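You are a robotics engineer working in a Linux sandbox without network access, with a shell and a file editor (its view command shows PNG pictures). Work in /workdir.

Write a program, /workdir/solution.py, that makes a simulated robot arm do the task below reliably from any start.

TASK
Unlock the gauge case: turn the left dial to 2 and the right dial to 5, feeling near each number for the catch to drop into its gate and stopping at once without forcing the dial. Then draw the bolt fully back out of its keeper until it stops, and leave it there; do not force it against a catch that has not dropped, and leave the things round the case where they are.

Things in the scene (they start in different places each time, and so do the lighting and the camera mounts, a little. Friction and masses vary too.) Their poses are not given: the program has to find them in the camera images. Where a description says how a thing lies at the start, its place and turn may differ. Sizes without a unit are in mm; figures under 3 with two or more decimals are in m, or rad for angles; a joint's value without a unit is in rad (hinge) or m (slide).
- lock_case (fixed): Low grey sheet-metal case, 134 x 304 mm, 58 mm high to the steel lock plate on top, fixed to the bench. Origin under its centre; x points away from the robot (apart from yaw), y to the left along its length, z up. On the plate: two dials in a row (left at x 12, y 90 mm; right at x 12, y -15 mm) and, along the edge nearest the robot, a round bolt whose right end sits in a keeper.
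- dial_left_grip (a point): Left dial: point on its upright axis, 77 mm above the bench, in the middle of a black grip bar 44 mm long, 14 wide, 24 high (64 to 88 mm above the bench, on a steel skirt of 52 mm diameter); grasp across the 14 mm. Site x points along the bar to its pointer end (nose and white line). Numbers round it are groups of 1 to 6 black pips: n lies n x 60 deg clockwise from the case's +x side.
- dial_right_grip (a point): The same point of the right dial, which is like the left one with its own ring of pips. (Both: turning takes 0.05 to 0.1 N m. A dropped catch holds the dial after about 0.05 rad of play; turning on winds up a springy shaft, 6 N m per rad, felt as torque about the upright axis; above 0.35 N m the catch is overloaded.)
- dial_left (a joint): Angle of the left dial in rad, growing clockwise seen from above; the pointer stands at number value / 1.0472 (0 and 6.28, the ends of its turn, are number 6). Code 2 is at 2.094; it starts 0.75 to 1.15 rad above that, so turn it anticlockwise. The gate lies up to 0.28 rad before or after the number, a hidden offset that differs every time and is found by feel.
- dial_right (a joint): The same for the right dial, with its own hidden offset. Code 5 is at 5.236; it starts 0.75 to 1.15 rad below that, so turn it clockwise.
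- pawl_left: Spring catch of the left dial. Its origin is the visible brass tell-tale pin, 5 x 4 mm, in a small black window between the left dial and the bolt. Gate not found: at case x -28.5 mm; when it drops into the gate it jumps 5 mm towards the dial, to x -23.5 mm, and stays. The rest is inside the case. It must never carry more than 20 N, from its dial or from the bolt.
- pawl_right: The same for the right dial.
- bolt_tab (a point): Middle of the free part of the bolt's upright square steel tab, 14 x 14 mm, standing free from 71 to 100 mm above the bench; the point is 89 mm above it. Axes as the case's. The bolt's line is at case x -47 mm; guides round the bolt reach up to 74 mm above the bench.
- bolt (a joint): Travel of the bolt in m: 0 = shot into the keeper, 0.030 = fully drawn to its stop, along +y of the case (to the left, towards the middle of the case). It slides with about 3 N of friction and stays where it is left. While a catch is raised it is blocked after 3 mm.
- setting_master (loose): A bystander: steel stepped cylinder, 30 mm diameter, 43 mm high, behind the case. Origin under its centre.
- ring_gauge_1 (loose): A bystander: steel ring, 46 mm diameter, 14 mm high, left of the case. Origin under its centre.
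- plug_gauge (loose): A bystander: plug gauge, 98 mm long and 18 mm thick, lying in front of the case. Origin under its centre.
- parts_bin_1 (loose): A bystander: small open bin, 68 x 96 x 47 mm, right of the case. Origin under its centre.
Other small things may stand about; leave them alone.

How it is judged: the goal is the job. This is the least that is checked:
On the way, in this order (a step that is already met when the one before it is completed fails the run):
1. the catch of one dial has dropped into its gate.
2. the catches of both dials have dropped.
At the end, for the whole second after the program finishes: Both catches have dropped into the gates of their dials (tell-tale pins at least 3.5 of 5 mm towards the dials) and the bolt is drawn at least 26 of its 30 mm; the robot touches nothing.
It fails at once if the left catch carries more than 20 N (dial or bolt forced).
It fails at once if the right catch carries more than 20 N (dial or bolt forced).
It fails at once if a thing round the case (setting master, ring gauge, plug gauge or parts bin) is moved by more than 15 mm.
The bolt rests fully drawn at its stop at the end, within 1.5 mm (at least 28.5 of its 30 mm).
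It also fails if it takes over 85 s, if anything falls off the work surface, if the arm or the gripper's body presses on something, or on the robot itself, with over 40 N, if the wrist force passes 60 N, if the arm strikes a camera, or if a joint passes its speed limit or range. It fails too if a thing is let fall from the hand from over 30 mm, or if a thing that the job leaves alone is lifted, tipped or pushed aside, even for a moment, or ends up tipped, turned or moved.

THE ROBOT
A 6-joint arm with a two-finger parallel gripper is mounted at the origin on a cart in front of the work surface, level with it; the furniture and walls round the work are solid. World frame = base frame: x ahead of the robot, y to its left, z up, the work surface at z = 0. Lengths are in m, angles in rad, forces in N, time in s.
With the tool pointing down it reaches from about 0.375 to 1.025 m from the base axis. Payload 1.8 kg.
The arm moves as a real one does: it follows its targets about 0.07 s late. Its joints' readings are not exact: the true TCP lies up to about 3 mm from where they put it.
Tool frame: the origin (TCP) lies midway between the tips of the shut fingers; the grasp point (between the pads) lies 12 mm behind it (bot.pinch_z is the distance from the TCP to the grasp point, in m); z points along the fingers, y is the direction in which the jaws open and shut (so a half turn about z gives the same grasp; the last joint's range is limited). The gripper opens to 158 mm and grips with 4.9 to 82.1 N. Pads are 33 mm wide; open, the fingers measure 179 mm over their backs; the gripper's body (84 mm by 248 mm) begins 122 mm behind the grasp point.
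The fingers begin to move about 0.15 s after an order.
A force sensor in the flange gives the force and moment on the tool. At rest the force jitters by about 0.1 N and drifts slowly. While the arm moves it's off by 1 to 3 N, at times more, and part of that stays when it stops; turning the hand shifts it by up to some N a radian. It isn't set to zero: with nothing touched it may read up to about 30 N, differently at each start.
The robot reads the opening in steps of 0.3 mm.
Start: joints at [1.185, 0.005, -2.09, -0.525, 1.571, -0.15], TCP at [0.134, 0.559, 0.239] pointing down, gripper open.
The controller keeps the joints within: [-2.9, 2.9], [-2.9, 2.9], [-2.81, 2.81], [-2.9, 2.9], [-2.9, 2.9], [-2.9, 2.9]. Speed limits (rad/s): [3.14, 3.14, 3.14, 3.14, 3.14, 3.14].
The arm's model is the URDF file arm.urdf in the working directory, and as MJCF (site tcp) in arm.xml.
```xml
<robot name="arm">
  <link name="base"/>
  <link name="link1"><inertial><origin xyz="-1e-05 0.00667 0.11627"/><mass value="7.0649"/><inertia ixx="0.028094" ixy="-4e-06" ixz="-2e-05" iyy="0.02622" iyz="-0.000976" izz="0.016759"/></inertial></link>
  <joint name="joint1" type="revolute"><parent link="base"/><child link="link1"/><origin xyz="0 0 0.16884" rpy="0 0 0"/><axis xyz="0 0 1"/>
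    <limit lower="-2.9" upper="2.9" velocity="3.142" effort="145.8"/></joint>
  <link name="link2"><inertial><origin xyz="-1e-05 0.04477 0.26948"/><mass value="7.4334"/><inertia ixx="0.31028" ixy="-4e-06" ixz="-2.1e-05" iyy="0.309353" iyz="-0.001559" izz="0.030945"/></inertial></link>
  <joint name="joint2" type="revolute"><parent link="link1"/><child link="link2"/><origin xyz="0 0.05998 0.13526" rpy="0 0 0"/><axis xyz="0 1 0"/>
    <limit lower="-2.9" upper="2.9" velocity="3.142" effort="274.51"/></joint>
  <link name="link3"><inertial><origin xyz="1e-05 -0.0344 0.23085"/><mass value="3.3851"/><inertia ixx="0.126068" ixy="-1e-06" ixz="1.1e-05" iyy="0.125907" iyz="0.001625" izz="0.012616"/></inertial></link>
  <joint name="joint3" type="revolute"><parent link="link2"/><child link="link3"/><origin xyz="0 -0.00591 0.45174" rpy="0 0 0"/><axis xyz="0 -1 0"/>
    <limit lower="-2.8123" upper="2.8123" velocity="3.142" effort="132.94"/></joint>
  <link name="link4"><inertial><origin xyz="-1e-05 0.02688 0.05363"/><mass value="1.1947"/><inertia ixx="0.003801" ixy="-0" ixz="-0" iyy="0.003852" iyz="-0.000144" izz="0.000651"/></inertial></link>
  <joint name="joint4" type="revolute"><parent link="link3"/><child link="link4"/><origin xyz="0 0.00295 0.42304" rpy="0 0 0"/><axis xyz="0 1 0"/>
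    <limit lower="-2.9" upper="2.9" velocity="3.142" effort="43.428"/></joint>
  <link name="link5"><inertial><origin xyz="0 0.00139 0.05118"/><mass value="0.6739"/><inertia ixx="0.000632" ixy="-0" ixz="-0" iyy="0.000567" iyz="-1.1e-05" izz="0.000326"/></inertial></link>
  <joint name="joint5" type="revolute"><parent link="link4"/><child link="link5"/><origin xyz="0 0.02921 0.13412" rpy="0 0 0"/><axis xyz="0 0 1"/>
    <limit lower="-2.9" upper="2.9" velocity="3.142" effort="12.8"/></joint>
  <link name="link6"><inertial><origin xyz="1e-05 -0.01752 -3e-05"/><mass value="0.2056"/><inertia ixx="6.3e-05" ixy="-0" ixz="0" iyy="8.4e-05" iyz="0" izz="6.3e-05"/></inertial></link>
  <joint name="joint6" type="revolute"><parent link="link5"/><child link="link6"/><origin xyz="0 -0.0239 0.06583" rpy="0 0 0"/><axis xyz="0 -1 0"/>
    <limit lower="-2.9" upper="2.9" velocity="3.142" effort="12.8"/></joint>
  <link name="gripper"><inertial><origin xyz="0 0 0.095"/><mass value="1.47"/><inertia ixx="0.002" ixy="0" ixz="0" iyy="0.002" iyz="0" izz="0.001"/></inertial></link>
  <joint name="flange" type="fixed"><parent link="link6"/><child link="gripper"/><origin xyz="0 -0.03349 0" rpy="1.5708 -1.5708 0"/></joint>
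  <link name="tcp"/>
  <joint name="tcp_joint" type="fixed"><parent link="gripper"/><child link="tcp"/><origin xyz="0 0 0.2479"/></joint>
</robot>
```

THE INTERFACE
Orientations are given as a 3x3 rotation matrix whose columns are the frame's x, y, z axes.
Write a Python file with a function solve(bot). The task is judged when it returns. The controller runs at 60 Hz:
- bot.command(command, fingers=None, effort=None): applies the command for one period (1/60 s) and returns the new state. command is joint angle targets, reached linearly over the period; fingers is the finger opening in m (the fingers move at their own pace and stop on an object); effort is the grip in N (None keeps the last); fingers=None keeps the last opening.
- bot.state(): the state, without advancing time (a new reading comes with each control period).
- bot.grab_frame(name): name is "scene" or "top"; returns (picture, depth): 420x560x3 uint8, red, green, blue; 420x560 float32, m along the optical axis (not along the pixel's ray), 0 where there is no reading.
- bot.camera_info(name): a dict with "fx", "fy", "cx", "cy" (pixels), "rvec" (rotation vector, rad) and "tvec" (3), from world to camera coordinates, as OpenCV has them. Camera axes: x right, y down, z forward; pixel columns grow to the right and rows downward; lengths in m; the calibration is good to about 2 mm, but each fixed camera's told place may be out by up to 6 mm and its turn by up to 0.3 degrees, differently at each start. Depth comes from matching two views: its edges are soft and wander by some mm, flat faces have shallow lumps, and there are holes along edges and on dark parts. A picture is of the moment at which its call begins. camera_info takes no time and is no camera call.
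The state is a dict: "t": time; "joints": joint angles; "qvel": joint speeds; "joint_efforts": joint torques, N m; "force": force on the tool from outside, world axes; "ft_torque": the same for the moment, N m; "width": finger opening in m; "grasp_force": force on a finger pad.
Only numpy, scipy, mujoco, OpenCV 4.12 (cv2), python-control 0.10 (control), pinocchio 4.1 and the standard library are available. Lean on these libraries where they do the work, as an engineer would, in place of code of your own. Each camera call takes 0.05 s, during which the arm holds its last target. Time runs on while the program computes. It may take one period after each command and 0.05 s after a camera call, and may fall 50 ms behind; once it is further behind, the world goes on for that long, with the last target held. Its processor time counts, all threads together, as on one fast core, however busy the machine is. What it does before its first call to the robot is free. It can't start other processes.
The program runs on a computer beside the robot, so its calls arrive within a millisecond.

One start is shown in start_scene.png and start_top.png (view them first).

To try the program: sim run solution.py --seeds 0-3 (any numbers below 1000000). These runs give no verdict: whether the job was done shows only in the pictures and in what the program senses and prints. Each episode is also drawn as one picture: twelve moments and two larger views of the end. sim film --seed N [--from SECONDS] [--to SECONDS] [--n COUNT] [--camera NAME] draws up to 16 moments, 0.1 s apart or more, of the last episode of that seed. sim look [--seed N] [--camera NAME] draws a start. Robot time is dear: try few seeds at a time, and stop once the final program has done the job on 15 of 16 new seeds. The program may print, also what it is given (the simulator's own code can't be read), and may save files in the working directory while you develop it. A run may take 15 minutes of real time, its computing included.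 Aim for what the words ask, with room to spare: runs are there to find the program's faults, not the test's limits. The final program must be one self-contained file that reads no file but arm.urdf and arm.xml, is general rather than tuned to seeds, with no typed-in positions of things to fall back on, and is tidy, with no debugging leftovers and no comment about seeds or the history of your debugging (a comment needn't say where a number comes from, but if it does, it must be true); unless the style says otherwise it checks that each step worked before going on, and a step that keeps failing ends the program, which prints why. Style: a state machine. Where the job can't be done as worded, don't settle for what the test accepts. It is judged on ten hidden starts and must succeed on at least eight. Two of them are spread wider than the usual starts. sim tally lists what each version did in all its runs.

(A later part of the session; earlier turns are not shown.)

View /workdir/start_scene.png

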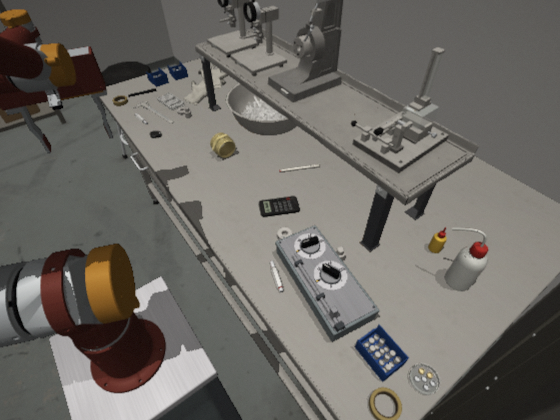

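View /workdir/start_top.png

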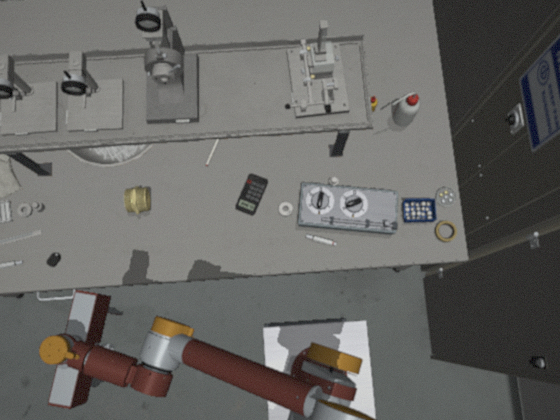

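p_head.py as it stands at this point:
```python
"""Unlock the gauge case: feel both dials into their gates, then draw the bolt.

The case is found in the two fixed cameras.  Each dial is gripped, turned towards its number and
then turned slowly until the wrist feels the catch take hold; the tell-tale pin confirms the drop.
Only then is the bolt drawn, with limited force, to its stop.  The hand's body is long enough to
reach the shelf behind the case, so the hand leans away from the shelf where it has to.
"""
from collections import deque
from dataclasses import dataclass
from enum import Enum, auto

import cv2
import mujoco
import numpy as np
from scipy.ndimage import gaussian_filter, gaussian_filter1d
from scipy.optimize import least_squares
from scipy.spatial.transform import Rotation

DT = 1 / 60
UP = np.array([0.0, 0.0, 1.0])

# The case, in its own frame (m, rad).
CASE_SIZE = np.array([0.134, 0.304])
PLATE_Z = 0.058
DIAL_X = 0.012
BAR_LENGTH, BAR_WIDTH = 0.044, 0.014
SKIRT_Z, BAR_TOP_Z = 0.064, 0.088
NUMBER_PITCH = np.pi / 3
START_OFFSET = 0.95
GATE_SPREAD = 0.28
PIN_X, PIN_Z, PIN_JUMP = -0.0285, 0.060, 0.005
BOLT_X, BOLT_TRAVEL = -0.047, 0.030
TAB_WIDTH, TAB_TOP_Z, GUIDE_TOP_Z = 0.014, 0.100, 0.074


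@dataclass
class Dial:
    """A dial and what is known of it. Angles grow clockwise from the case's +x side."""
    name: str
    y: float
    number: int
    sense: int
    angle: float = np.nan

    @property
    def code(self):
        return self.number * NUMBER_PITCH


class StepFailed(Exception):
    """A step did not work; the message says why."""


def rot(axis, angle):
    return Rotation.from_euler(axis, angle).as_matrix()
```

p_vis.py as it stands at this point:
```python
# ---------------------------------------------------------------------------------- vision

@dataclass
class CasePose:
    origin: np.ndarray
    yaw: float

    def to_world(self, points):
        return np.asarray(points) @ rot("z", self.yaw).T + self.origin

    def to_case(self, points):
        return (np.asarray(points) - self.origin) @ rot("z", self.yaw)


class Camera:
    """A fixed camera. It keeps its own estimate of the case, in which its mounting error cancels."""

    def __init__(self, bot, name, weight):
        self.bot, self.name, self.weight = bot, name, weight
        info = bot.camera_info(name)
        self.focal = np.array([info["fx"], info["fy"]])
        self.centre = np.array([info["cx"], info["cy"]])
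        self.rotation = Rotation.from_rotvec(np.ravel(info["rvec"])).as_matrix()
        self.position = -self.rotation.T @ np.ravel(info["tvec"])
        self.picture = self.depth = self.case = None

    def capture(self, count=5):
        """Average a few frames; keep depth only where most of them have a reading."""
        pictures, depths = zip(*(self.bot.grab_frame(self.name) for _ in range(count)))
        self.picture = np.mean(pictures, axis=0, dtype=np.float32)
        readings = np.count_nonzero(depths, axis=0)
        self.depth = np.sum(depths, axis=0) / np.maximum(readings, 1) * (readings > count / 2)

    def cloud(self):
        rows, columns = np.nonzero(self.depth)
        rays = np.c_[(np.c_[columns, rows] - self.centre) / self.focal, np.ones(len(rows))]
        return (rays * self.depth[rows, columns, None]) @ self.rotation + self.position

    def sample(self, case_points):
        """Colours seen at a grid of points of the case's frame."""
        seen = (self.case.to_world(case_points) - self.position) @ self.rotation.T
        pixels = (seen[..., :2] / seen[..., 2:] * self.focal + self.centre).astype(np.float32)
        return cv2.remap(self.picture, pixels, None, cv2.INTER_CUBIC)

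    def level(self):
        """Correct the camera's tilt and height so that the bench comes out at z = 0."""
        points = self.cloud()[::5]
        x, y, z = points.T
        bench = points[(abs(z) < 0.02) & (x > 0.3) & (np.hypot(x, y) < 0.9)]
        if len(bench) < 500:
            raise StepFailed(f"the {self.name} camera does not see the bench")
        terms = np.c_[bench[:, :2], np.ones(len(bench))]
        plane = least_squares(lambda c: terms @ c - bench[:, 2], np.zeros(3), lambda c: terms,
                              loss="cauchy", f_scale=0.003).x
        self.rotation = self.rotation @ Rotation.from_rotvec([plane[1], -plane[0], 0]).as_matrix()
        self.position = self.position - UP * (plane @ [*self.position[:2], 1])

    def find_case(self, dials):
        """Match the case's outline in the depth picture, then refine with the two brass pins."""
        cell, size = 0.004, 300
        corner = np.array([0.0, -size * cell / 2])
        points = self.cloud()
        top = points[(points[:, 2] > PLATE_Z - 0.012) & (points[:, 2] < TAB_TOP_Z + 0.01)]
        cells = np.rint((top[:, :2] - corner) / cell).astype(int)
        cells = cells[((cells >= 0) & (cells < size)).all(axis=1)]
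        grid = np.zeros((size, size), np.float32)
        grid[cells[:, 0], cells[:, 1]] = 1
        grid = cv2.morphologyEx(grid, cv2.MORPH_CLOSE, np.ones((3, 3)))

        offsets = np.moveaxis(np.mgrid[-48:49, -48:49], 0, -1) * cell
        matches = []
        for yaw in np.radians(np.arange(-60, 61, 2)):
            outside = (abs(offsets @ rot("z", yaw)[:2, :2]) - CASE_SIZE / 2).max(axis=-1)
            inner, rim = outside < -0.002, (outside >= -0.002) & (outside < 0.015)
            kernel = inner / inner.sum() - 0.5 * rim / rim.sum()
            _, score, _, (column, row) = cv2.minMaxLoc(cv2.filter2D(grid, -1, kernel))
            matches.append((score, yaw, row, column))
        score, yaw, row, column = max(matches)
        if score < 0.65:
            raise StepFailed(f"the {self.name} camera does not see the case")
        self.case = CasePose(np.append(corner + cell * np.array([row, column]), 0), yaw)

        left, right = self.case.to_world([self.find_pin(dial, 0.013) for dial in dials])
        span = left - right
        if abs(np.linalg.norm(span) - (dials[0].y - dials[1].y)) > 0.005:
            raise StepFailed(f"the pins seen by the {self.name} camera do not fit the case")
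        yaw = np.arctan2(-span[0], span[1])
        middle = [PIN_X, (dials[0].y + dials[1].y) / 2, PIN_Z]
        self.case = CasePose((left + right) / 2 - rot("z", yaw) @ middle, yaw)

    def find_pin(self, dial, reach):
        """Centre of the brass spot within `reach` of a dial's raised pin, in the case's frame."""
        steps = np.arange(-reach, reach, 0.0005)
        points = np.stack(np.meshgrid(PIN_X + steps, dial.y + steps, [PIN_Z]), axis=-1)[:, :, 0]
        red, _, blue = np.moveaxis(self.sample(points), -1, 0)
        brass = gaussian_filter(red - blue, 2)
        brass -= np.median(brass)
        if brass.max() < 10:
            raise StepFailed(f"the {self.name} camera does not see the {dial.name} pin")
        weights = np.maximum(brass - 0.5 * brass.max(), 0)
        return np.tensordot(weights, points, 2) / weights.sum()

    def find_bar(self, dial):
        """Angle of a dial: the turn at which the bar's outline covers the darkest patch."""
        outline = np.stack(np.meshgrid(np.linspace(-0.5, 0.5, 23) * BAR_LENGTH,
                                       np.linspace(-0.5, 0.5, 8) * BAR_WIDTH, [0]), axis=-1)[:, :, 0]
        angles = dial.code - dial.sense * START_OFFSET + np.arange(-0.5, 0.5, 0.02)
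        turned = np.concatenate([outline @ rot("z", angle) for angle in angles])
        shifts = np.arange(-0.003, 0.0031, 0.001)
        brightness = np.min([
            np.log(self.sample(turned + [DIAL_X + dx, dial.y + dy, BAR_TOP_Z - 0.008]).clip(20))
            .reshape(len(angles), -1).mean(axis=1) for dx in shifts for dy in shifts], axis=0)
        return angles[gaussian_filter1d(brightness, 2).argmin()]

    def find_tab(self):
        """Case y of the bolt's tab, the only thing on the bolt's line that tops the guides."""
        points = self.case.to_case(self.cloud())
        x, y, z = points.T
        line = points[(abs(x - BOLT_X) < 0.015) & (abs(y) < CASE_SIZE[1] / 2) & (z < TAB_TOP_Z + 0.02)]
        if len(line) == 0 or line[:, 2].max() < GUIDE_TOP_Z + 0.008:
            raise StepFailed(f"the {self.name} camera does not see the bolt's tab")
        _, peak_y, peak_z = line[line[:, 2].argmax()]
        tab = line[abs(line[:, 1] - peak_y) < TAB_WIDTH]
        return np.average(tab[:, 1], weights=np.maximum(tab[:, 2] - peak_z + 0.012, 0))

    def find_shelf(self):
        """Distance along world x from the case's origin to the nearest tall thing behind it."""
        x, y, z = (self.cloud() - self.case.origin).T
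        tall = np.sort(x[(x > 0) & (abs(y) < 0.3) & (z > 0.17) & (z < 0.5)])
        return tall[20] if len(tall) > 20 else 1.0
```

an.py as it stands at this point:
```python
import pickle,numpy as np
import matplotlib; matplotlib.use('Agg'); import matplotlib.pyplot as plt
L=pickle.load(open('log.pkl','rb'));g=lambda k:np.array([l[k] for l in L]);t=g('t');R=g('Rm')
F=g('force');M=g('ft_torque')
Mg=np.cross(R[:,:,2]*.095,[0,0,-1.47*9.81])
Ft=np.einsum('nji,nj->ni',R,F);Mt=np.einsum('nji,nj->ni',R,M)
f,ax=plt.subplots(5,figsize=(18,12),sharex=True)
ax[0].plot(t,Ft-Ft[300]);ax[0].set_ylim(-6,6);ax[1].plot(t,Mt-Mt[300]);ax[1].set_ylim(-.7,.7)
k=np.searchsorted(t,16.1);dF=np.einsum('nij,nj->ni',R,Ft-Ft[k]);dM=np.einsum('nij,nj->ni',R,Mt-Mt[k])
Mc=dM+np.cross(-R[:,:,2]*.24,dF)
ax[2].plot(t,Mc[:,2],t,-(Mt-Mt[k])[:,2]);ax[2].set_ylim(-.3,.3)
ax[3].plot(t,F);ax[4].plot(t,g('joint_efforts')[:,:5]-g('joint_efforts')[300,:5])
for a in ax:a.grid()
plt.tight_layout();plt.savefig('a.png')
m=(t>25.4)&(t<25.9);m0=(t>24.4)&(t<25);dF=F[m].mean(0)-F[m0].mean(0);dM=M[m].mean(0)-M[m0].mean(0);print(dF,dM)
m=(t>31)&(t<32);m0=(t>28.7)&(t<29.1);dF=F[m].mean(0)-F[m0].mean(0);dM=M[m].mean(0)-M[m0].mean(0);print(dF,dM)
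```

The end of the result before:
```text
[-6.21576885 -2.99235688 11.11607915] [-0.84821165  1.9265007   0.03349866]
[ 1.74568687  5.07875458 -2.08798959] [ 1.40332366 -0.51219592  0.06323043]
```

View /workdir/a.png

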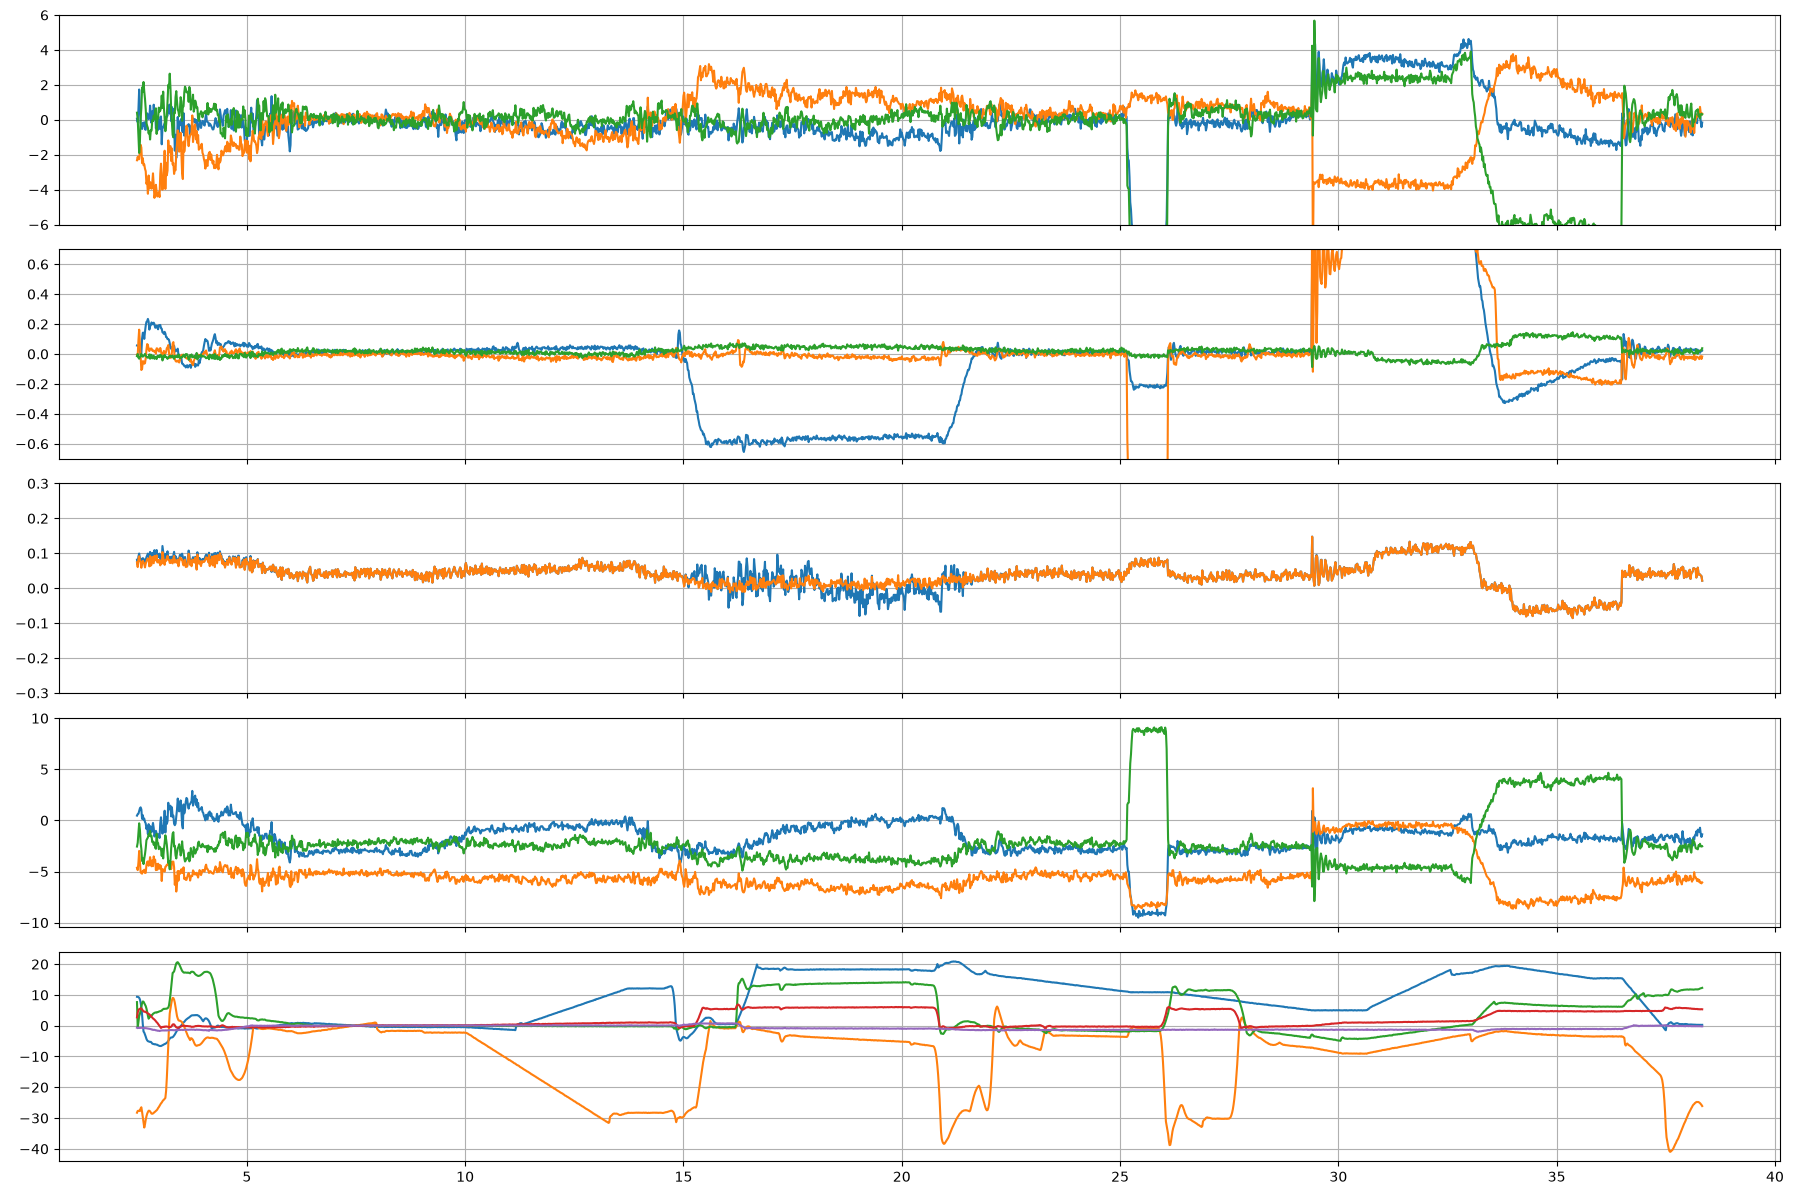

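```bash
cd /workdir; python3 - <<'E'
h=open('p_head.py').read()
h=h.replace('''def rot(axis, angle):
    return Rotation.from_euler(axis, angle).as_matrix()
''','''def rot(axis, angle):
    return cv2.Rodrigues(np.eye(3)["xyz".index(axis)] * angle)[0]
''')
h=h.replace('''TAB_WIDTH, TAB_TOP_Z, GUIDE_TOP_Z = 0.014, 0.100, 0.074
''','''TAB_WIDTH, TAB_TOP_Z, GUIDE_TOP_Z = 0.014, 0.100, 0.074

# The arm and its hand.
JOINT_LIMITS = np.array([2.9, 2.9, 2.81, 2.9, 2.9, 2.9]) - 0.03
TRAVEL_SPEEDS = np.array([1.0, 0.8, 0.8, 1.0, 1.0, 2.0])
LAG_PERIODS = 4
SENSOR_LEVER = 0.275            # from the pads to the point that the moment is read about
MIN_WRIST_RADIUS = 0.40
BODY_CORNERS = np.array([[x, y, z] for x in (-0.042, 0.042) for y in (-0.124, 0.124)
                         for z in (-0.133, -0.248)])
POINTING_DOWN = np.diag([1.0, -1.0, -1.0])

# How the job is done.
SHELF_MARGIN = 0.010
HOVER_Z, TRAVEL_Z = 0.135, 0.22
OPENING = 0.038
GRIP_DEPTH = 0.016              # of the finger tips below the top of what they hold
LIGHT_GRIP, FIRM_GRIP = 5.0, 20.0
TOUCH_FORCE = 4.0
SEARCH_SPAN = GATE_SPREAD + 0.12
TURN_SPEED, SEARCH_SPEED = 0.30, 0.09
CATCH_RISE, TORQUE_LIMIT = 0.07, 0.22
UNWIND = 0.03
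DRAW_SPEED, CREEP_SPEED = 0.012, 0.004
DRAW_FORCE = 9.0
MAX_FAILURES = 3
DEADLINE = 80.0
''')
open('p_head.py','w').write(h)
E
cat > p_arm.py <<'E'
# ------------------------------------------------------------------------------------- arm

def ease(duration):
    """Minimum-jerk progress from 0 to 1, one value per control period."""
    s = np.linspace(0, 1, max(int(duration / DT), 2) + 1)[1:]
    return s ** 3 * (10 - 15 * s + 6 * s ** 2)


class Arm:
    """Kinematics, motion and the wrist sensor. `position` and `rotation` are the TCP's target."""

    def __init__(self, bot):
        self.bot = bot
        self.model = mujoco.MjModel.from_xml_path("arm.xml")
        self.data = mujoco.MjData(self.model)
        self.state = bot.state()
        self.joints = np.array(self.state["joints"])
        self.position, self.rotation = self.forward(self.joints)
        self.targets = deque([self.joints], LAG_PERIODS + 1)
        self.trim = np.zeros(6)
        self.holding = False
        self.wrenches = deque(maxlen=15)
        self.zero = np.zeros(6)
        self.shelf_x = np.inf

    def forward(self, joints):
        self.data.qpos[:] = joints
        mujoco.mj_kinematics(self.model, self.data)
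        tcp = self.data.site("tcp")
        return tcp.xpos.copy(), tcp.xmat.reshape(3, 3).copy()

    def inverse(self, position, rotation, joints):
        jacobian = np.zeros((6, 6))
        for _ in range(40):
            at, turned = self.forward(joints)
            error = np.r_[position - at, Rotation.from_matrix(rotation @ turned.T).as_rotvec()]
            if abs(error).max() < 1e-6:
                return joints
            mujoco.mj_comPos(self.model, self.data)
            mujoco.mj_jacSite(self.model, self.data, jacobian[:3], jacobian[3:],
                              self.model.site("tcp").id)
            change = np.linalg.solve(jacobian, error)
            joints = joints + change / max(1, abs(change).max() / 0.3)
        raise StepFailed("the hand cannot reach its target")

    def measured_position(self):
        return self.forward(self.state["joints"])[0]

    def clearance(self, position, rotation):
        """Room between the hand's body and the upright plane through the shelf's edge."""
        return self.shelf_x - position[0] - (BODY_CORNERS @ rotation[0]).max()

    def command(self, joints, **fingers):
        """One control period. While the hand holds something, joint friction keeps the large
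        joints off their targets, so their error is integrated into a trim."""
        if (abs(joints) > JOINT_LIMITS).any():
            raise StepFailed("a joint would leave its range")
        self.joints = joints
        self.position, self.rotation = self.forward(joints)
        self.targets.append(joints)
        if self.holding:
            error = self.targets[0] - self.state["joints"]
            self.trim[:4] = np.clip(self.trim + 5 * DT * error, -0.015, 0.015)[:4]
        else:
            self.trim *= 1 - 5 * DT
        self.state = self.bot.command(joints + self.trim, **fingers)
        tool = self.forward(self.state["joints"])[1]
        self.wrenches.append(np.r_[self.state["force"] @ tool, self.state["ft_torque"] @ tool])

    def step(self, position, rotation, **fingers):
        self.command(self.inverse(position, rotation, self.joints), **fingers)

    def wait(self, duration, **fingers):
        for _ in range(round(duration / DT)):
            self.command(self.joints, **fingers)

    def shift(self, offset, duration):
        start, rotation = self.position, self.rotation
        for s in ease(duration):
            self.step(start + s * offset, rotation)

    def set_opening(self, width, speed, effort):
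        start = self.state["width"]
        for opening in np.linspace(start, width, int(abs(width - start) / speed / DT) + 2):
            self.command(self.joints, fingers=opening, effort=effort)
        self.wait(0.3)

    def travel(self, position, rotation):
        """Move through free space, bowing the path away from the shelf and up as far as needed.
        Of the two equal hand turns, take the one that leaves the last joint nearer its middle."""
        goal = self.inverse(position, rotation, self.joints)
        goal = np.r_[goal[:5], (goal[5] + np.pi / 2) % np.pi - np.pi / 2]
        start, move = self.joints, goal - self.joints
        shares = np.linspace(0, 1, 25)
        poses = [self.forward(start + s * move) for s in shares]
        room = np.array([[self.clearance(*pose), pose[0][2]] for pose in poses])
        least = np.minimum(room[[0, -1]].min(axis=0), [SHELF_MARGIN, HOVER_Z])
        lacking = (least - room[1:-1]) / np.sin(np.pi * shares[1:-1, None])
        back, up = np.maximum(lacking.max(axis=0) + [0.015, 0], 0)
        for s in ease(max(1.875 * (abs(move) / TRAVEL_SPEEDS).max(), 0.6 + 15 * back)):
            joints = start + s * move
            at, turned = self.forward(joints)
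            self.command(self.inverse(at + np.sin(np.pi * s) * np.array([-back, 0, up]), turned, joints))

    def tare(self):
        """Zero the sensor in tool axes, in which its offset and the hand's weight stay put
        while the hand turns about the upright."""
        self.wait(0.3)
        self.zero = np.mean(self.wrenches, axis=0)

    def wrench(self):
        return np.mean(list(self.wrenches)[-3:], axis=0) - self.zero

    def force(self):
        """Force on the pads, world axes. Sideways it is taken from the moment, which is steadier."""
        _, _, along, moment_x, moment_y, _ = self.wrench()
        return self.rotation @ [moment_y / SENSOR_LEVER, -moment_x / SENSOR_LEVER, along]

    def twist(self):
        """Clockwise torque of the held thing on the hand, from the moment about the tool's axis."""
        return self.wrench()[5] / -self.rotation[2, 2]

    def give(self):
        """This period's small move that eases the force on the pads."""
        force = self.force()
        if np.linalg.norm(force) > 35:
            raise StepFailed("the hand is binding")
        return (force - np.clip(force, -1, 1)) * [1.5e-4, 1.5e-4, 0.7e-4] * DT


@dataclass
class Grip:
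    """How the hand stands on an upright bar: leaning across it (roll) or along it (pitch)."""
    roll: float = 0.0
    pitch: float = 0.0

    @property
    def width(self):
        return BAR_WIDTH * np.cos(self.roll) + GRIP_DEPTH * abs(np.sin(self.roll))

    def pose(self, top, heading):
        """TCP pose on the bar whose top centre is `top` and which runs along `heading`."""
        rotation = rot("z", heading) @ rot("x", self.roll) @ rot("y", self.pitch) @ POINTING_DOWN
        lean = abs(self.roll) + abs(self.pitch)
        beyond = (GRIP_DEPTH * np.cos(lean) - BAR_WIDTH * np.sin(lean)) / 2
        return top - UP * GRIP_DEPTH / 2 + rotation[:, 2] * beyond, rotation


E
cat > p_job.py <<'E'
# ----------------------------------------------------------------------------------- the job

class State(Enum):
    LOCATE = auto()
    GRIP_DIAL = auto()
    TURN_DIAL = auto()
    CHECK_CATCH = auto()
    GRIP_TAB = auto()
    DRAW_BOLT = auto()
    CHECK_BOLT = auto()
    DONE = auto()


class Job:
    """The state machine: each state's method does one step, checks it and names the next state."""

    RETRY_FROM = {State.TURN_DIAL: State.CHECK_CATCH, State.DRAW_BOLT: State.GRIP_TAB}

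    def __init__(self, bot):
        self.arm = Arm(bot)
        self.top_camera = Camera(bot, "top", weight=1)
        self.cameras = [Camera(bot, "scene", weight=2), self.top_camera]
        self.locked = [Dial("left", 0.090, 2, sense=-1), Dial("right", -0.015, 5, sense=1)]
        self.case = self.tab_y = None
        self.grip = self.turn_end = None
        self.failures = Counter()

    def run(self):
        state = State.LOCATE
        while state is not State.DONE:
            try:
                self.check_time()
                state = getattr(self, state.name.lower())()
            except StepFailed as failure:
                self.report(f"{state.name} failed: {failure}")
                self.let_go()
                self.failures[state] += 1
                if self.failures[state] >= MAX_FAILURES or self.arm.state["t"] > DEADLINE:
                    self.report(f"giving up in {state.name}: {failure}")
                    return
                state = self.RETRY_FROM.get(state, state)
        self.report("done: both catches have dropped and the bolt is at its stop")

    def report(self, text):
        print(f"{self.arm.state['t']:5.1f} s  {text}")

    def check_time(self):
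        if self.arm.state["t"] > DEADLINE:
            raise StepFailed("out of time")

    # States

    def locate(self):
        for camera in self.cameras:
            camera.capture()
            camera.level()
        seeing, poses = self.ask_cameras(self.cameras, lambda camera: camera.find_case(self.locked))
        origins = [pose.origin for pose in poses]
        if np.ptp(origins, axis=0).max() > 0.025:
            raise StepFailed("the cameras disagree about where the case is")
        weights = [camera.weight for camera in seeing]
        self.case = CasePose(np.average(origins, 0, weights), np.mean([pose.yaw for pose in poses]))
        self.tab_y = self.measure(seeing, Camera.find_tab)
        self.arm.shelf_x = self.case.origin[0] + self.measure(seeing, Camera.find_shelf)
        for dial in self.locked:
            dial.angle = (self.top_camera.find_bar(dial) if self.top_camera in seeing
                          else dial.code - dial.sense * START_OFFSET)
        self.cameras = seeing
        self.report(f"case at {self.case.origin[:2].round(3)}, yaw {self.case.yaw:.2f}")
        return State.GRIP_DIAL

    def grip_dial(self):
        dial = self.locked[0]
        self.grip, self.turn_end = self.plan_turn(dial)
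        self.take_hold([DIAL_X, dial.y, BAR_TOP_Z], -dial.angle)
        return State.TURN_DIAL

    def turn_dial(self):
        """Turn briskly up to the stretch where the gate can lie, then slowly until the torque rises."""
        arm, dial = self.arm, self.locked[0]
        start_angle, start_rotation = dial.angle, arm.rotation
        axis = self.case.to_world([DIAL_X, dial.y, BAR_TOP_Z])
        spoke = arm.position - axis

        def turn_by(change):
            nonlocal axis
            dial.angle += dial.sense * change
            axis = axis + arm.give()
            turn = rot("z", start_angle - dial.angle)
            arm.step(axis + turn @ spoke, turn @ start_rotation)

        torques = deque(maxlen=48)
        speed, caught = 0.0, False
        while not caught and dial.sense * (self.turn_end - dial.angle) > 0:
            self.check_time()
            to_search = dial.sense * (dial.code - dial.angle) - SEARCH_SPAN
            speed = min(speed + 0.8 * DT, np.clip(SEARCH_SPEED + 3 * to_search, SEARCH_SPEED, TURN_SPEED))
            turn_by(speed * DT)
            torques.append(-dial.sense * arm.twist())
            friction = np.mean(list(torques)[:24]) if len(torques) == torques.maxlen else np.inf
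            caught = torques[-1] > min(friction + CATCH_RISE, TORQUE_LIMIT)
        if caught:
            self.report(f"{dial.name} dial holds {dial.angle - dial.code:+.2f} rad from its number, "
                        f"at {torques[-1]:.2f} N m")
            for _ in range(10):
                turn_by(-UNWIND / 10)
            arm.wait(0.15)
        self.let_go()
        searched = dial.sense * (dial.angle - dial.code) >= SEARCH_SPAN
        return State.CHECK_CATCH if caught or searched else State.GRIP_DIAL

    def check_catch(self):
        dial = self.locked[0]
        self.look_at([PIN_X, dial.y, PIN_Z])
        jump = self.measure(self.cameras, lambda camera: camera.find_pin(dial)[0] - PIN_X)
        self.report(f"{dial.name} pin has moved {jump * 1000:.1f} mm")
        if jump > PIN_JUMP / 2:
            self.locked.pop(0)
            return State.GRIP_DIAL if self.locked else State.GRIP_TAB
        if dial.sense * (dial.angle - dial.code) >= SEARCH_SPAN:
            dial.sense = -dial.sense
        raise StepFailed(f"the {dial.name} catch has not dropped")

    def grip_tab(self):
        """Grip with the jaws along the bolt, leaning outwards if the tab is close to the robot."""
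        top = [BOLT_X, self.tab_y, TAB_TOP_Z]
        too_close = MIN_WRIST_RADIUS - np.linalg.norm(self.case.to_world(top)[:2])
        self.grip = Grip(pitch=np.clip(too_close / SENSOR_LEVER, 0, 0.4))
        self.take_hold(top, 0.0)
        return State.DRAW_BOLT

    def draw_bolt(self):
        """Creep where a raised catch or the stop can be met, and stop when the pull rises."""
        arm = self.arm
        along = rot("z", self.case.yaw)[:, 1]
        position, rotation, start = arm.position, arm.rotation, arm.measured_position()
        drawn = 0.0
        while -arm.force() @ along < DRAW_FORCE:
            self.check_time()
            if (position - start) @ along > BOLT_TRAVEL + 0.015:
                raise StepFailed("the bolt's stop was not felt")
            speed = DRAW_SPEED if 0.005 < drawn < BOLT_TRAVEL - 0.008 else CREEP_SPEED
            give = arm.give()
            position = position + give + along * (speed * DT - give @ along)
            arm.step(position, rotation)
            drawn = (arm.measured_position() - start) @ along
        arm.wait(0.2)
        self.report(f"bolt stops after {drawn * 1000:.1f} mm")
        self.let_go()
        return State.CHECK_BOLT

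    def check_bolt(self):
        self.look_at([BOLT_X, self.tab_y, TAB_TOP_Z])
        drawn = self.measure(self.cameras, Camera.find_tab) - self.tab_y
        self.report(f"tab has moved {drawn * 1000:.1f} mm")
        if drawn < BOLT_TRAVEL - 0.004:
            raise StepFailed("the bolt is not fully drawn")
        return State.DONE

    # Their parts

    @staticmethod
    def ask_cameras(cameras, question):
        """The cameras that can answer, and their answers."""
        answers, reasons = {}, []
        for camera in cameras:
            try:
                answers[camera] = question(camera)
            except StepFailed as failure:
                reasons.append(str(failure))
        if not answers:
            raise StepFailed("; ".join(reasons))
        return list(answers), list(answers.values())

    def measure(self, cameras, question):
        seeing, answers = self.ask_cameras(cameras, question)
        return np.average(answers, weights=[camera.weight for camera in seeing])

    def look_at(self, case_point):
        """Swing the arm to the left of a point of the case, out of the cameras' way, and look."""
        x, y, _ = self.case.to_world(case_point)
        aside = rot("z", np.arctan2(y, x) + 0.5)
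        self.arm.travel(aside @ [0.48, 0, TRAVEL_Z], aside @ POINTING_DOWN)
        for camera in self.cameras:
            camera.capture()

    def plan_turn(self, dial):
        """The most upright grip that turns the dial through its whole search clear of the shelf,
        or else the one that gets furthest; and the angle up to which it may turn."""
        top = self.case.to_world([DIAL_X, dial.y, BAR_TOP_Z])
        angles = np.linspace(dial.angle, dial.code + dial.sense * SEARCH_SPAN, 40)
        best, reached = None, 1
        for lean in np.radians(np.arange(0, 31, 3)):
            for grip in (Grip(pitch=lean), Grip(pitch=-lean), Grip(roll=lean), Grip(roll=-lean)):
                blocked = (i for i, angle in enumerate(angles) if
                           self.arm.clearance(*grip.pose(top, self.case.yaw - angle)) < SHELF_MARGIN)
                clear = next(blocked, len(angles))
                if clear > reached:
                    best, reached = grip, clear
            if reached == len(angles):
                break
        if best is None:
            raise StepFailed(f"the shelf leaves no room to turn the {dial.name} dial")
        return best, angles[reached - 1]

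    def take_hold(self, case_top, heading):
        """Come down over a bar, centre the jaws on it by touch and grip it."""
        arm = self.arm
        position, rotation = self.grip.pose(self.case.to_world(case_top), self.case.yaw + heading)
        arm.command(arm.joints, fingers=OPENING, effort=LIGHT_GRIP)
        arm.travel(np.r_[position[:2], HOVER_Z], rotation)
        self.descend(position[2])
        jaws = arm.rotation[:, 1] * [1, 1, 0]
        jaws /= np.linalg.norm(jaws)
        for _ in range(4):
            arm.tare()
            arm.set_opening(self.grip.width - 0.006, 0.04, LIGHT_GRIP)
            spare = arm.state["width"] - self.grip.width
            if spare < -0.004:
                raise StepFailed("the fingers closed on nothing")
            push = arm.force() @ jaws
            offset = (arm.measured_position() - arm.position) @ jaws
            if abs(push) > 2:
                offset += np.sign(push) * max(spare, 0) / 2
            if abs(offset) < 0.001 and spare < 0.003:
                arm.holding = True
                arm.wait(0.3, fingers=0.0, effort=FIRM_GRIP)
                return
            arm.set_opening(arm.state["width"] + 0.008, 0.1, LIGHT_GRIP)
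            arm.shift(offset * jaws, 0.4)
            self.case.origin = self.case.origin + offset * jaws
        raise StepFailed("the jaws do not centre on the grip")

    def descend(self, height):
        """Lower the open hand. A touch near the end is the dial's skirt; an earlier one is a miss."""
        arm = self.arm
        arm.shift(UP * (height + GRIP_DEPTH + 0.012 - arm.position[2]), 0.6)
        arm.tare()
        while (left := arm.position[2] - height) > 1e-4:
            arm.step(arm.position - UP * min(0.016 * DT, 0.004 * DT + 0.03 * left), arm.rotation)
            if arm.force()[2] > TOUCH_FORCE:
                arm.shift(UP * 0.003, 0.2)
                if left > 0.006:
                    raise StepFailed("a finger landed on top of something")
                return

    def let_go(self):
        """Open the hand and lift it clear of the case."""
        arm = self.arm
        if arm.position[2] < HOVER_Z - 0.001:
            arm.wait(0.15, fingers=OPENING)
            arm.holding = False
            arm.wait(0.3)
            arm.shift(UP * (HOVER_Z - arm.position[2]), 0.7)


def solve(bot):
    cv2.setNumThreads(1)
    Job(bot).run()
E
python3 - <<'E'
h=open('/workdir/p_head.py').read().replace('import deque','import Counter, deque');open('/workdir/p_head.py','w').write(h)
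v=open('/workdir/p_vis.py').read()
v=v.replace('''        self.case = CasePose((left + right) / 2 - rot("z", yaw) @ middle, yaw)
''','''        self.case = CasePose((left + right) / 2 - rot("z", yaw) @ middle, yaw)
        return self.case
''').replace("self.find_pin(dial, 0.013)","self.find_pin(dial)").replace('def find_pin(self, dial, reach):','def find_pin(self, dial):').replace('''"""Centre of the brass spot within `reach` of a dial's raised pin, in the case's frame."""
        steps = np.arange(-reach, reach, 0.0005)''','''"""Centre of the brass spot beside a dial, in the case's frame."""
        steps = np.arange(-0.013, 0.013, 0.0005)''')
open('/workdir/p_vis.py','w').write(v)
E
cat > dev_tail.py <<'E'

import pickle,sys
def solve(bot):
    cv2.setNumThreads(1)
    LOG=[];PIC=[];job=Job(bot);arm=job.arm;cmd=arm.command
    def command(j,**k):
        cmd(j,**k);pm,Rm=arm.forward(arm.state['joints']);f=sys._getframe(1)
        while f.f_code.co_name in('step','wait','turn_by','shift'): f=f.f_back
        LOG.append(dict(arm.state,tag=f.f_code.co_name,cmd=j,p=arm.position,R=arm.rotation,pm=pm,Rm=Rm,F=arm.force(),tw=arm.twist(),w=arm.wrenches[-1]-arm.zero,trim=arm.trim.copy(),clr=arm.clearance(pm,Rm),ang=job.locked[0].angle-job.locked[0].code if job.locked else 0))
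    arm.command=command
    th=job.take_hold
    def take(*a):
        o=job.case.origin.copy();th(*a);print('      grip roll %.0f pitch %.0f shift'%(np.degrees(job.grip.roll),np.degrees(job.grip.pitch)),((job.case.origin-o)*1e3).round(1),'w %.1f/%.1f z %.1f'%(arm.state['width']*1e3,job.grip.width*1e3,arm.position[2]*1e3))
    job.take_hold=take
    ask=job.ask_cameras
    def ask2(c,q):
        s,a=ask(c,q)
        if not isinstance(a[0],CasePose): print('      cams',[x.name for x in s],np.round(np.array(a)*1e3,1))
        PIC.append([(x.name,x.picture.astype('u1')) for x in c]);return s,a
    job.ask_cameras=ask2
    #HOOK
    try: job.run()
    finally:
        name='logs/%d_%d.pkl'%tuple(job.cameras[0].case.origin[:2]*1e3);pickle.dump(LOG,open(name,'wb'));pickle.dump(PIC,open(name+'p','wb'))
        T=[l for l in LOG if l['tag']=='turn_dial']
        print('   ',name,'min clr %.1f'%(min(l['clr'] for l in LOG)*1e3),'max twist %.3f'%max(abs(l['tw']) for l in T),'max F turn %.1f'%max(np.linalg.norm(l['F']) for l in T))
E
cat > mk.sh <<'E'
cat p_head.py p_vis.py p_arm.py p_job.py > solution.py; cat solution.py dev_tail.py > dev.py
E
cat > pl.py <<'E'
import pickle,sys,numpy as np,cv2
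import matplotlib; matplotlib.use('Agg'); import matplotlib.pyplot as plt
L=pickle.load(open(sys.argv[1],'rb'))
if len(sys.argv)>2: L=[l for l in L if float(sys.argv[2])<l['t']<float(sys.argv[3])]
g=lambda k:np.array([l[k] for l in L]);t=g('t');R=g('Rm');w=g('w')
Fw=np.einsum('nij,nj->ni',R,w[:,:3]);Mc=np.einsum('nij,nj->ni',R,w[:,3:])+np.cross(-R[:,:,2]*.275,Fw)
f,ax=plt.subplots(6,figsize=(19,13),sharex=True)
ax[0].plot(t,g('F'));ax[0].set_ylim(-20,20)
ax[1].plot(t,np.convolve(-Mc[:,2],np.ones(5)/5,'same'),'c',t,g('tw'),'k');ax[1].set_ylim(-.35,.35)
ax[2].plot(t,(g('pm')-g('p'))*1e3);ax[2].set_ylim(-4,4)
ax[3].plot(t,g('width')*1e3,t,g('grasp_force'),t,g('clr')*1e3);ax[3].set_ylim(0,50)
ax[4].plot(t,g('trim')[:,:4]);ax[5].plot(t,g('ang'))
for a in ax:a.grid()
for i,l in enumerate(L):
    if i==0 or l['tag']!=L[i-1]['tag']:
        ax[0].text(l['t'],20,l['tag'],rotation=70)
        for a in ax:a.axvline(l['t'],c='k',lw=.3)
plt.tight_layout();plt.savefig('a.png')
E
mkdir -p logs; sh mk.sh; sim run dev.py --seeds 1
```

```text
seed 1: ran (17.73 s, 2.1 s of it while the program computed)
  peaks (forces smoothed over 0.04 s; joint_speed as a share of its limit): {'wrist_N': 8.38, 'joint_speed': 0.33}
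  printed:
          cams ['scene', 'top'] [-115.  -116.1]
          cams ['scene', 'top'] [205.2 206.9]
      0.0 s  case at [0.463 0.192], yaw 0.27
          grip roll 0 pitch 0 shift [-0.7  2.1  0. ] w 14.0/14.0 z 72.0
     11.2 s  left dial holds +0.82 rad from its number, at 0.11 N m
          cams ['scene', 'top'] [ 0.1 -0. ]
     13.6 s  left pin has moved 0.1 mm
     13.6 s  CHECK_CATCH failed: the left catch has not dropped
          cams ['scene', 'top'] [0.1 0. ]
     14.7 s  left pin has moved 0.1 mm
     14.7 s  CHECK_CATCH failed: the left catch has not dropped
          cams ['scene', 'top'] [ 0.1 -0. ]
     15.8 s  left pin has moved 0.1 mm
     15.8 s  CHECK_CATCH failed: the left catch has not dropped
     15.8 s  giving up in CHECK_CATCH: the left catch has not dropped
        logs/464_190.pkl min clr 123.6 max twist 0.117 max F turn 8.3
seed 1 drawn, picture: /workdir/pics/film_10_1.png
1 run
```

```bash
cd /workdir; python3 pl.py logs/464_190.pkl 5 13
```

View /workdir/a.png

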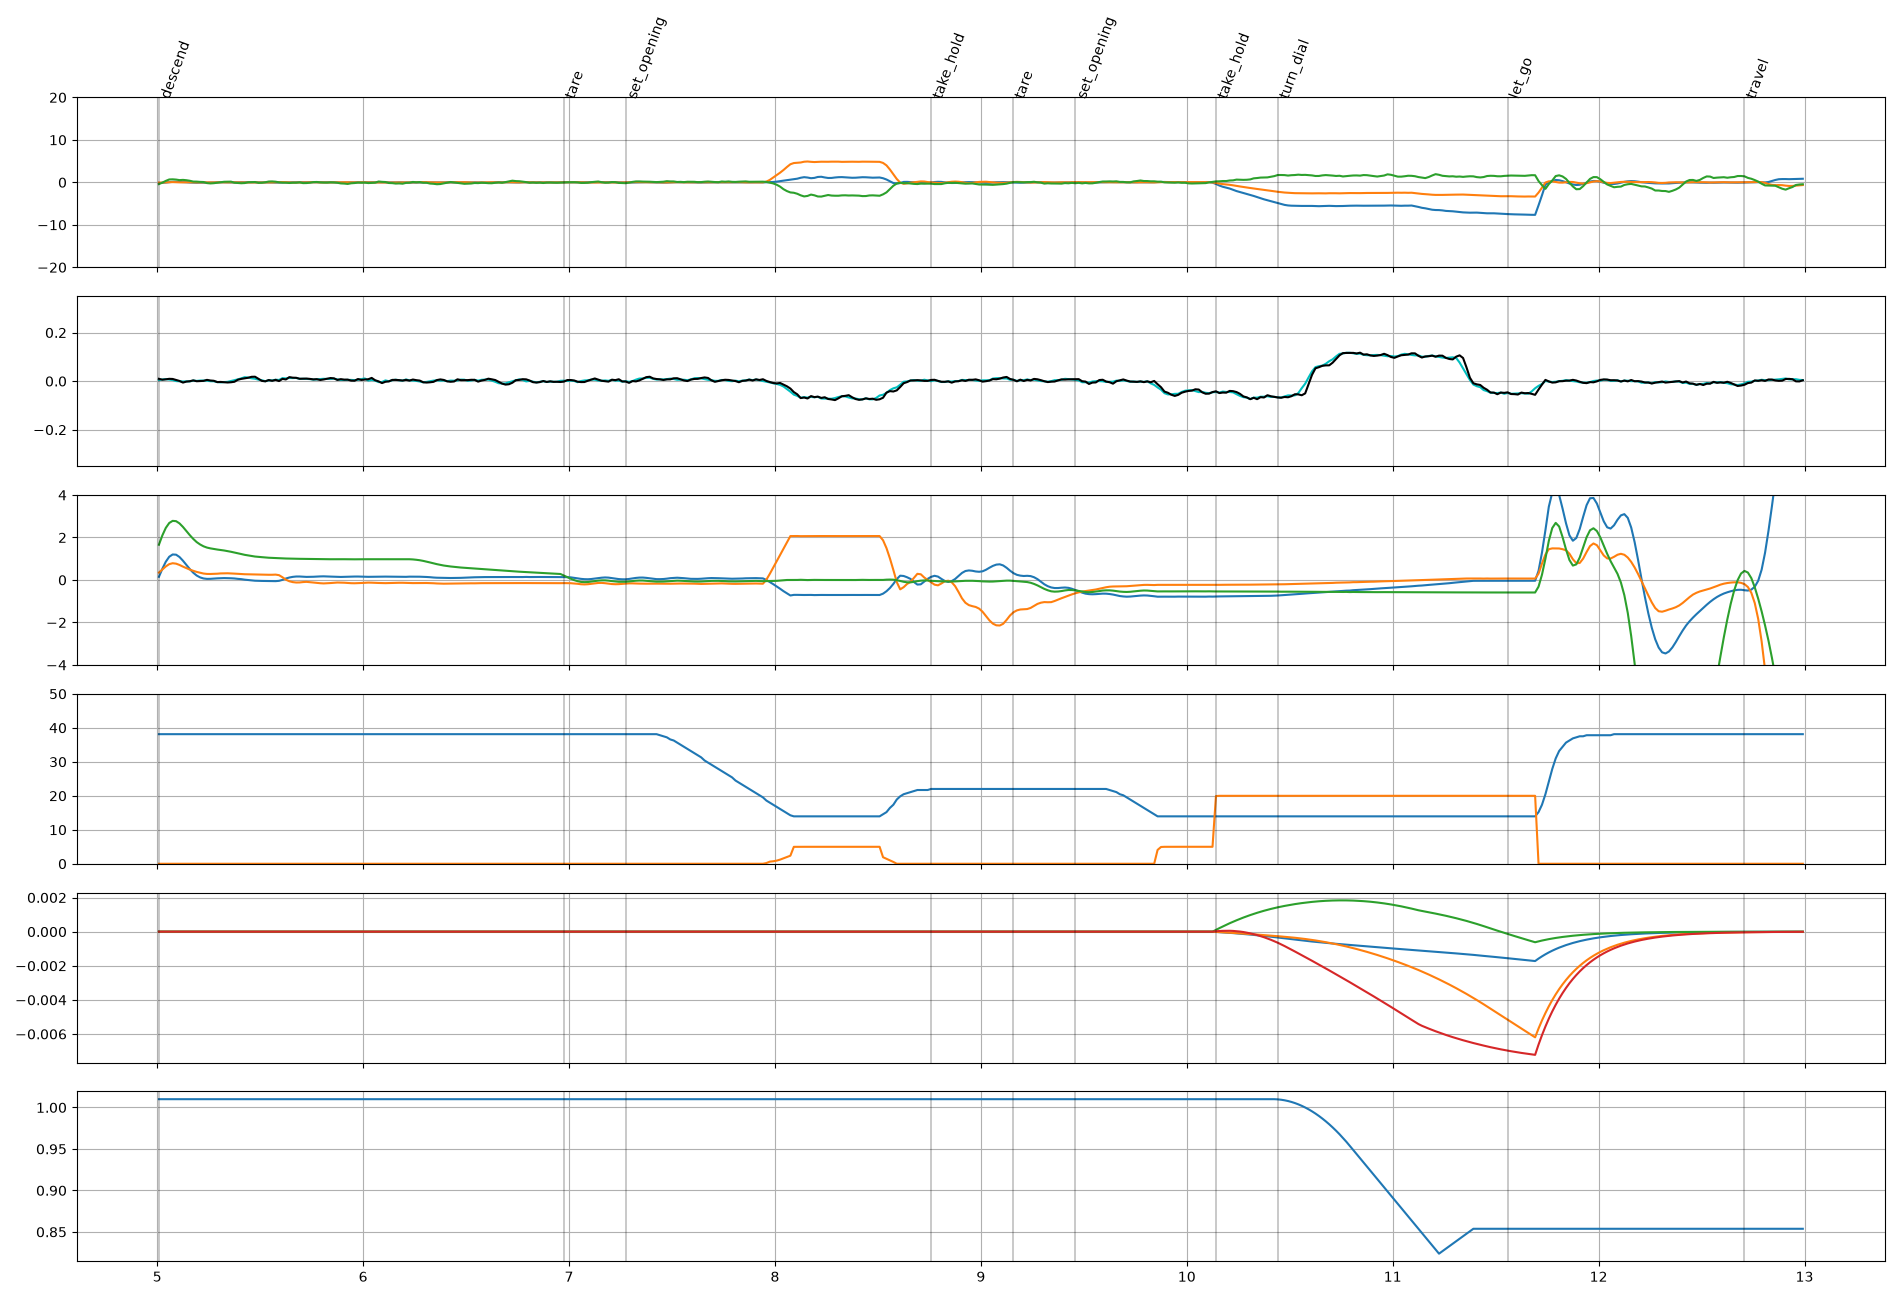

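```bash
cd /workdir; python3 - <<'E'
def rep(f,*pairs):
    s=open(f).read()
    for a,b in pairs:
        assert s.count(a)==1,a
        s=s.replace(a,b)
    open(f,'w').write(s)
rep('p_arm.py',('''            self.trim[:4] = np.clip(self.trim + 5 * DT * error, -0.015, 0.015)[:4]
''','''            moving = np.minimum(abs(self.targets[-1] - self.targets[0]) / 0.0006, 1)
            self.trim[:4] = np.clip(self.trim + 5 * DT * moving * error, -0.015, 0.015)[:4]
'''),('''joints off their targets, so their error''','''joints behind a moving target, so their error'''),
('''    def step(self, position''','''    def start_holding(self):
        """Take the pose in which the grip has settled as the target, without changing the command."""
        settled = np.array(self.state["joints"])
        self.trim += self.joints - settled
        self.targets.extend([settled] * self.targets.maxlen)
        self.holding = True
        self.command(settled)

    def step(self, position'''),
('[1.5e-4, 1.5e-4, 0.7e-4]','[4e-4, 4e-4, 2e-4]'))
rep('p_job.py',('''                arm.holding = True
                arm.wait(0.3, fingers=0.0, effort=FIRM_GRIP)
''','''                arm.wait(0.3, fingers=0.0, effort=FIRM_GRIP)
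                arm.start_holding()
'''),('''            torques.append(-dial.sense * arm.twist())
            friction = np.mean(list(torques)[:24]) if len(torques) == torques.maxlen else np.inf
            caught = torques[-1] > min(friction + CATCH_RISE, TORQUE_LIMIT)
''','''            torque = -dial.sense * arm.twist()
            if abs(dial.angle - start_angle) > 0.07:
                torques.append(torque)
            friction = np.mean(list(torques)[:24]) if len(torques) >= 24 else np.inf
            caught = torque > min(friction + CATCH_RISE, TORQUE_LIMIT)
'''),('{torques[-1]:.2f}','{torque:.2f}'),
('State.DRAW_BOLT: State.GRIP_TAB}','State.CHECK_CATCH: State.GRIP_DIAL,\n                  State.DRAW_BOLT: State.GRIP_TAB}'))
open('rep.py','w').write('''def rep(f,*pairs):
    s=open(f).read()
    for a,b in pairs:
        assert s.count(a)==1,a
        s=s.replace(a,b)
    open(f,'w').write(s)
''')
E
sh mk.sh; sim run dev.py --seeds 1,3
```

```text
seed 1: ran (53.48 s, 2.62 s of it while the program computed)
  peaks (forces smoothed over 0.04 s; joint_speed as a share of its limit): {'wrist_N': 23.92, 'joint_speed': 0.64}
  printed:
          cams ['scene', 'top'] [-114.8 -116.1]
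          cams ['scene', 'top'] [205.1 206.9]
      0.0 s  case at [0.463 0.192], yaw 0.27
          grip roll 0 pitch 0 shift [-0.7  2.1  0. ] w 14.0/14.0 z 71.5
     19.1 s  left dial holds -0.16 rad from its number, at 0.09 N m
          cams ['scene', 'top'] [4.9 4.5]
     21.5 s  left pin has moved 4.8 mm
          grip roll 0 pitch 0 shift [0. 0. 0.] w 14.0/14.0 z 71.8
     32.8 s  right dial holds -0.14 rad from its number, at 0.13 N m
          cams ['scene', 'top'] [4.8 3.7]
     36.2 s  right pin has moved 4.4 mm
          grip roll 0 pitch 0 shift [0. 0. 0.] w 14.0/14.0 z 83.9
     49.2 s  bolt stops after 29.9 mm
          cams ['scene', 'top'] [-85.8  98.2]
     51.2 s  tab has moved 90.8 mm
     51.2 s  done: both catches have dropped and the bolt is at its stop
        logs/464_190.pkl min clr 60.4 max twist 0.144 max F turn 24.3
seed 3: ran (49.88 s, 2.37 s of it while the program computed)
  peaks (forces smoothed over 0.04 s; joint_speed as a share of its limit): {'wrist_N': 17.72, 'joint_speed': 0.64}
  printed:
          cams ['scene', 'top'] [-113.9 -116.7]
          cams ['scene', 'top'] [122.8 128.8]
      0.0 s  case at [0.544 0.046], yaw 0.05
          grip roll 12 pitch 0 shift [0. 0. 0.] w 15.8/17.0 z 73.9
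     15.2 s  left dial holds +0.07 rad from its number, at 0.14 N m
          cams ['scene', 'top'] [5.5 3.9]
     17.7 s  left pin has moved 5.0 mm
          grip roll -15 pitch 0 shift [0. 0. 0.] w 16.4/17.7 z 74.1
     30.7 s  right dial holds +0.03 rad from its number, at 0.15 N m
          cams ['scene', 'top'] [4.3 5.2]
     34.2 s  right pin has moved 4.6 mm
          grip roll 0 pitch 0 shift [0. 0. 0.] w 14.0/14.0 z 84.0
     46.0 s  bolt stops after 30.0 mm
          cams ['scene', 'top'] [-84.3  87.8]
     47.9 s  tab has moved 87.9 mm
     47.9 s  done: both catches have dropped and the bolt is at its stop
        logs/542_46.pkl min clr 12.3 max twist 0.156 max F turn 17.3
seed 1 drawn, picture: /workdir/pics/film_12_1.png
seed 3 drawn, picture: /workdir/pics/film_12_3.png
2 run
```

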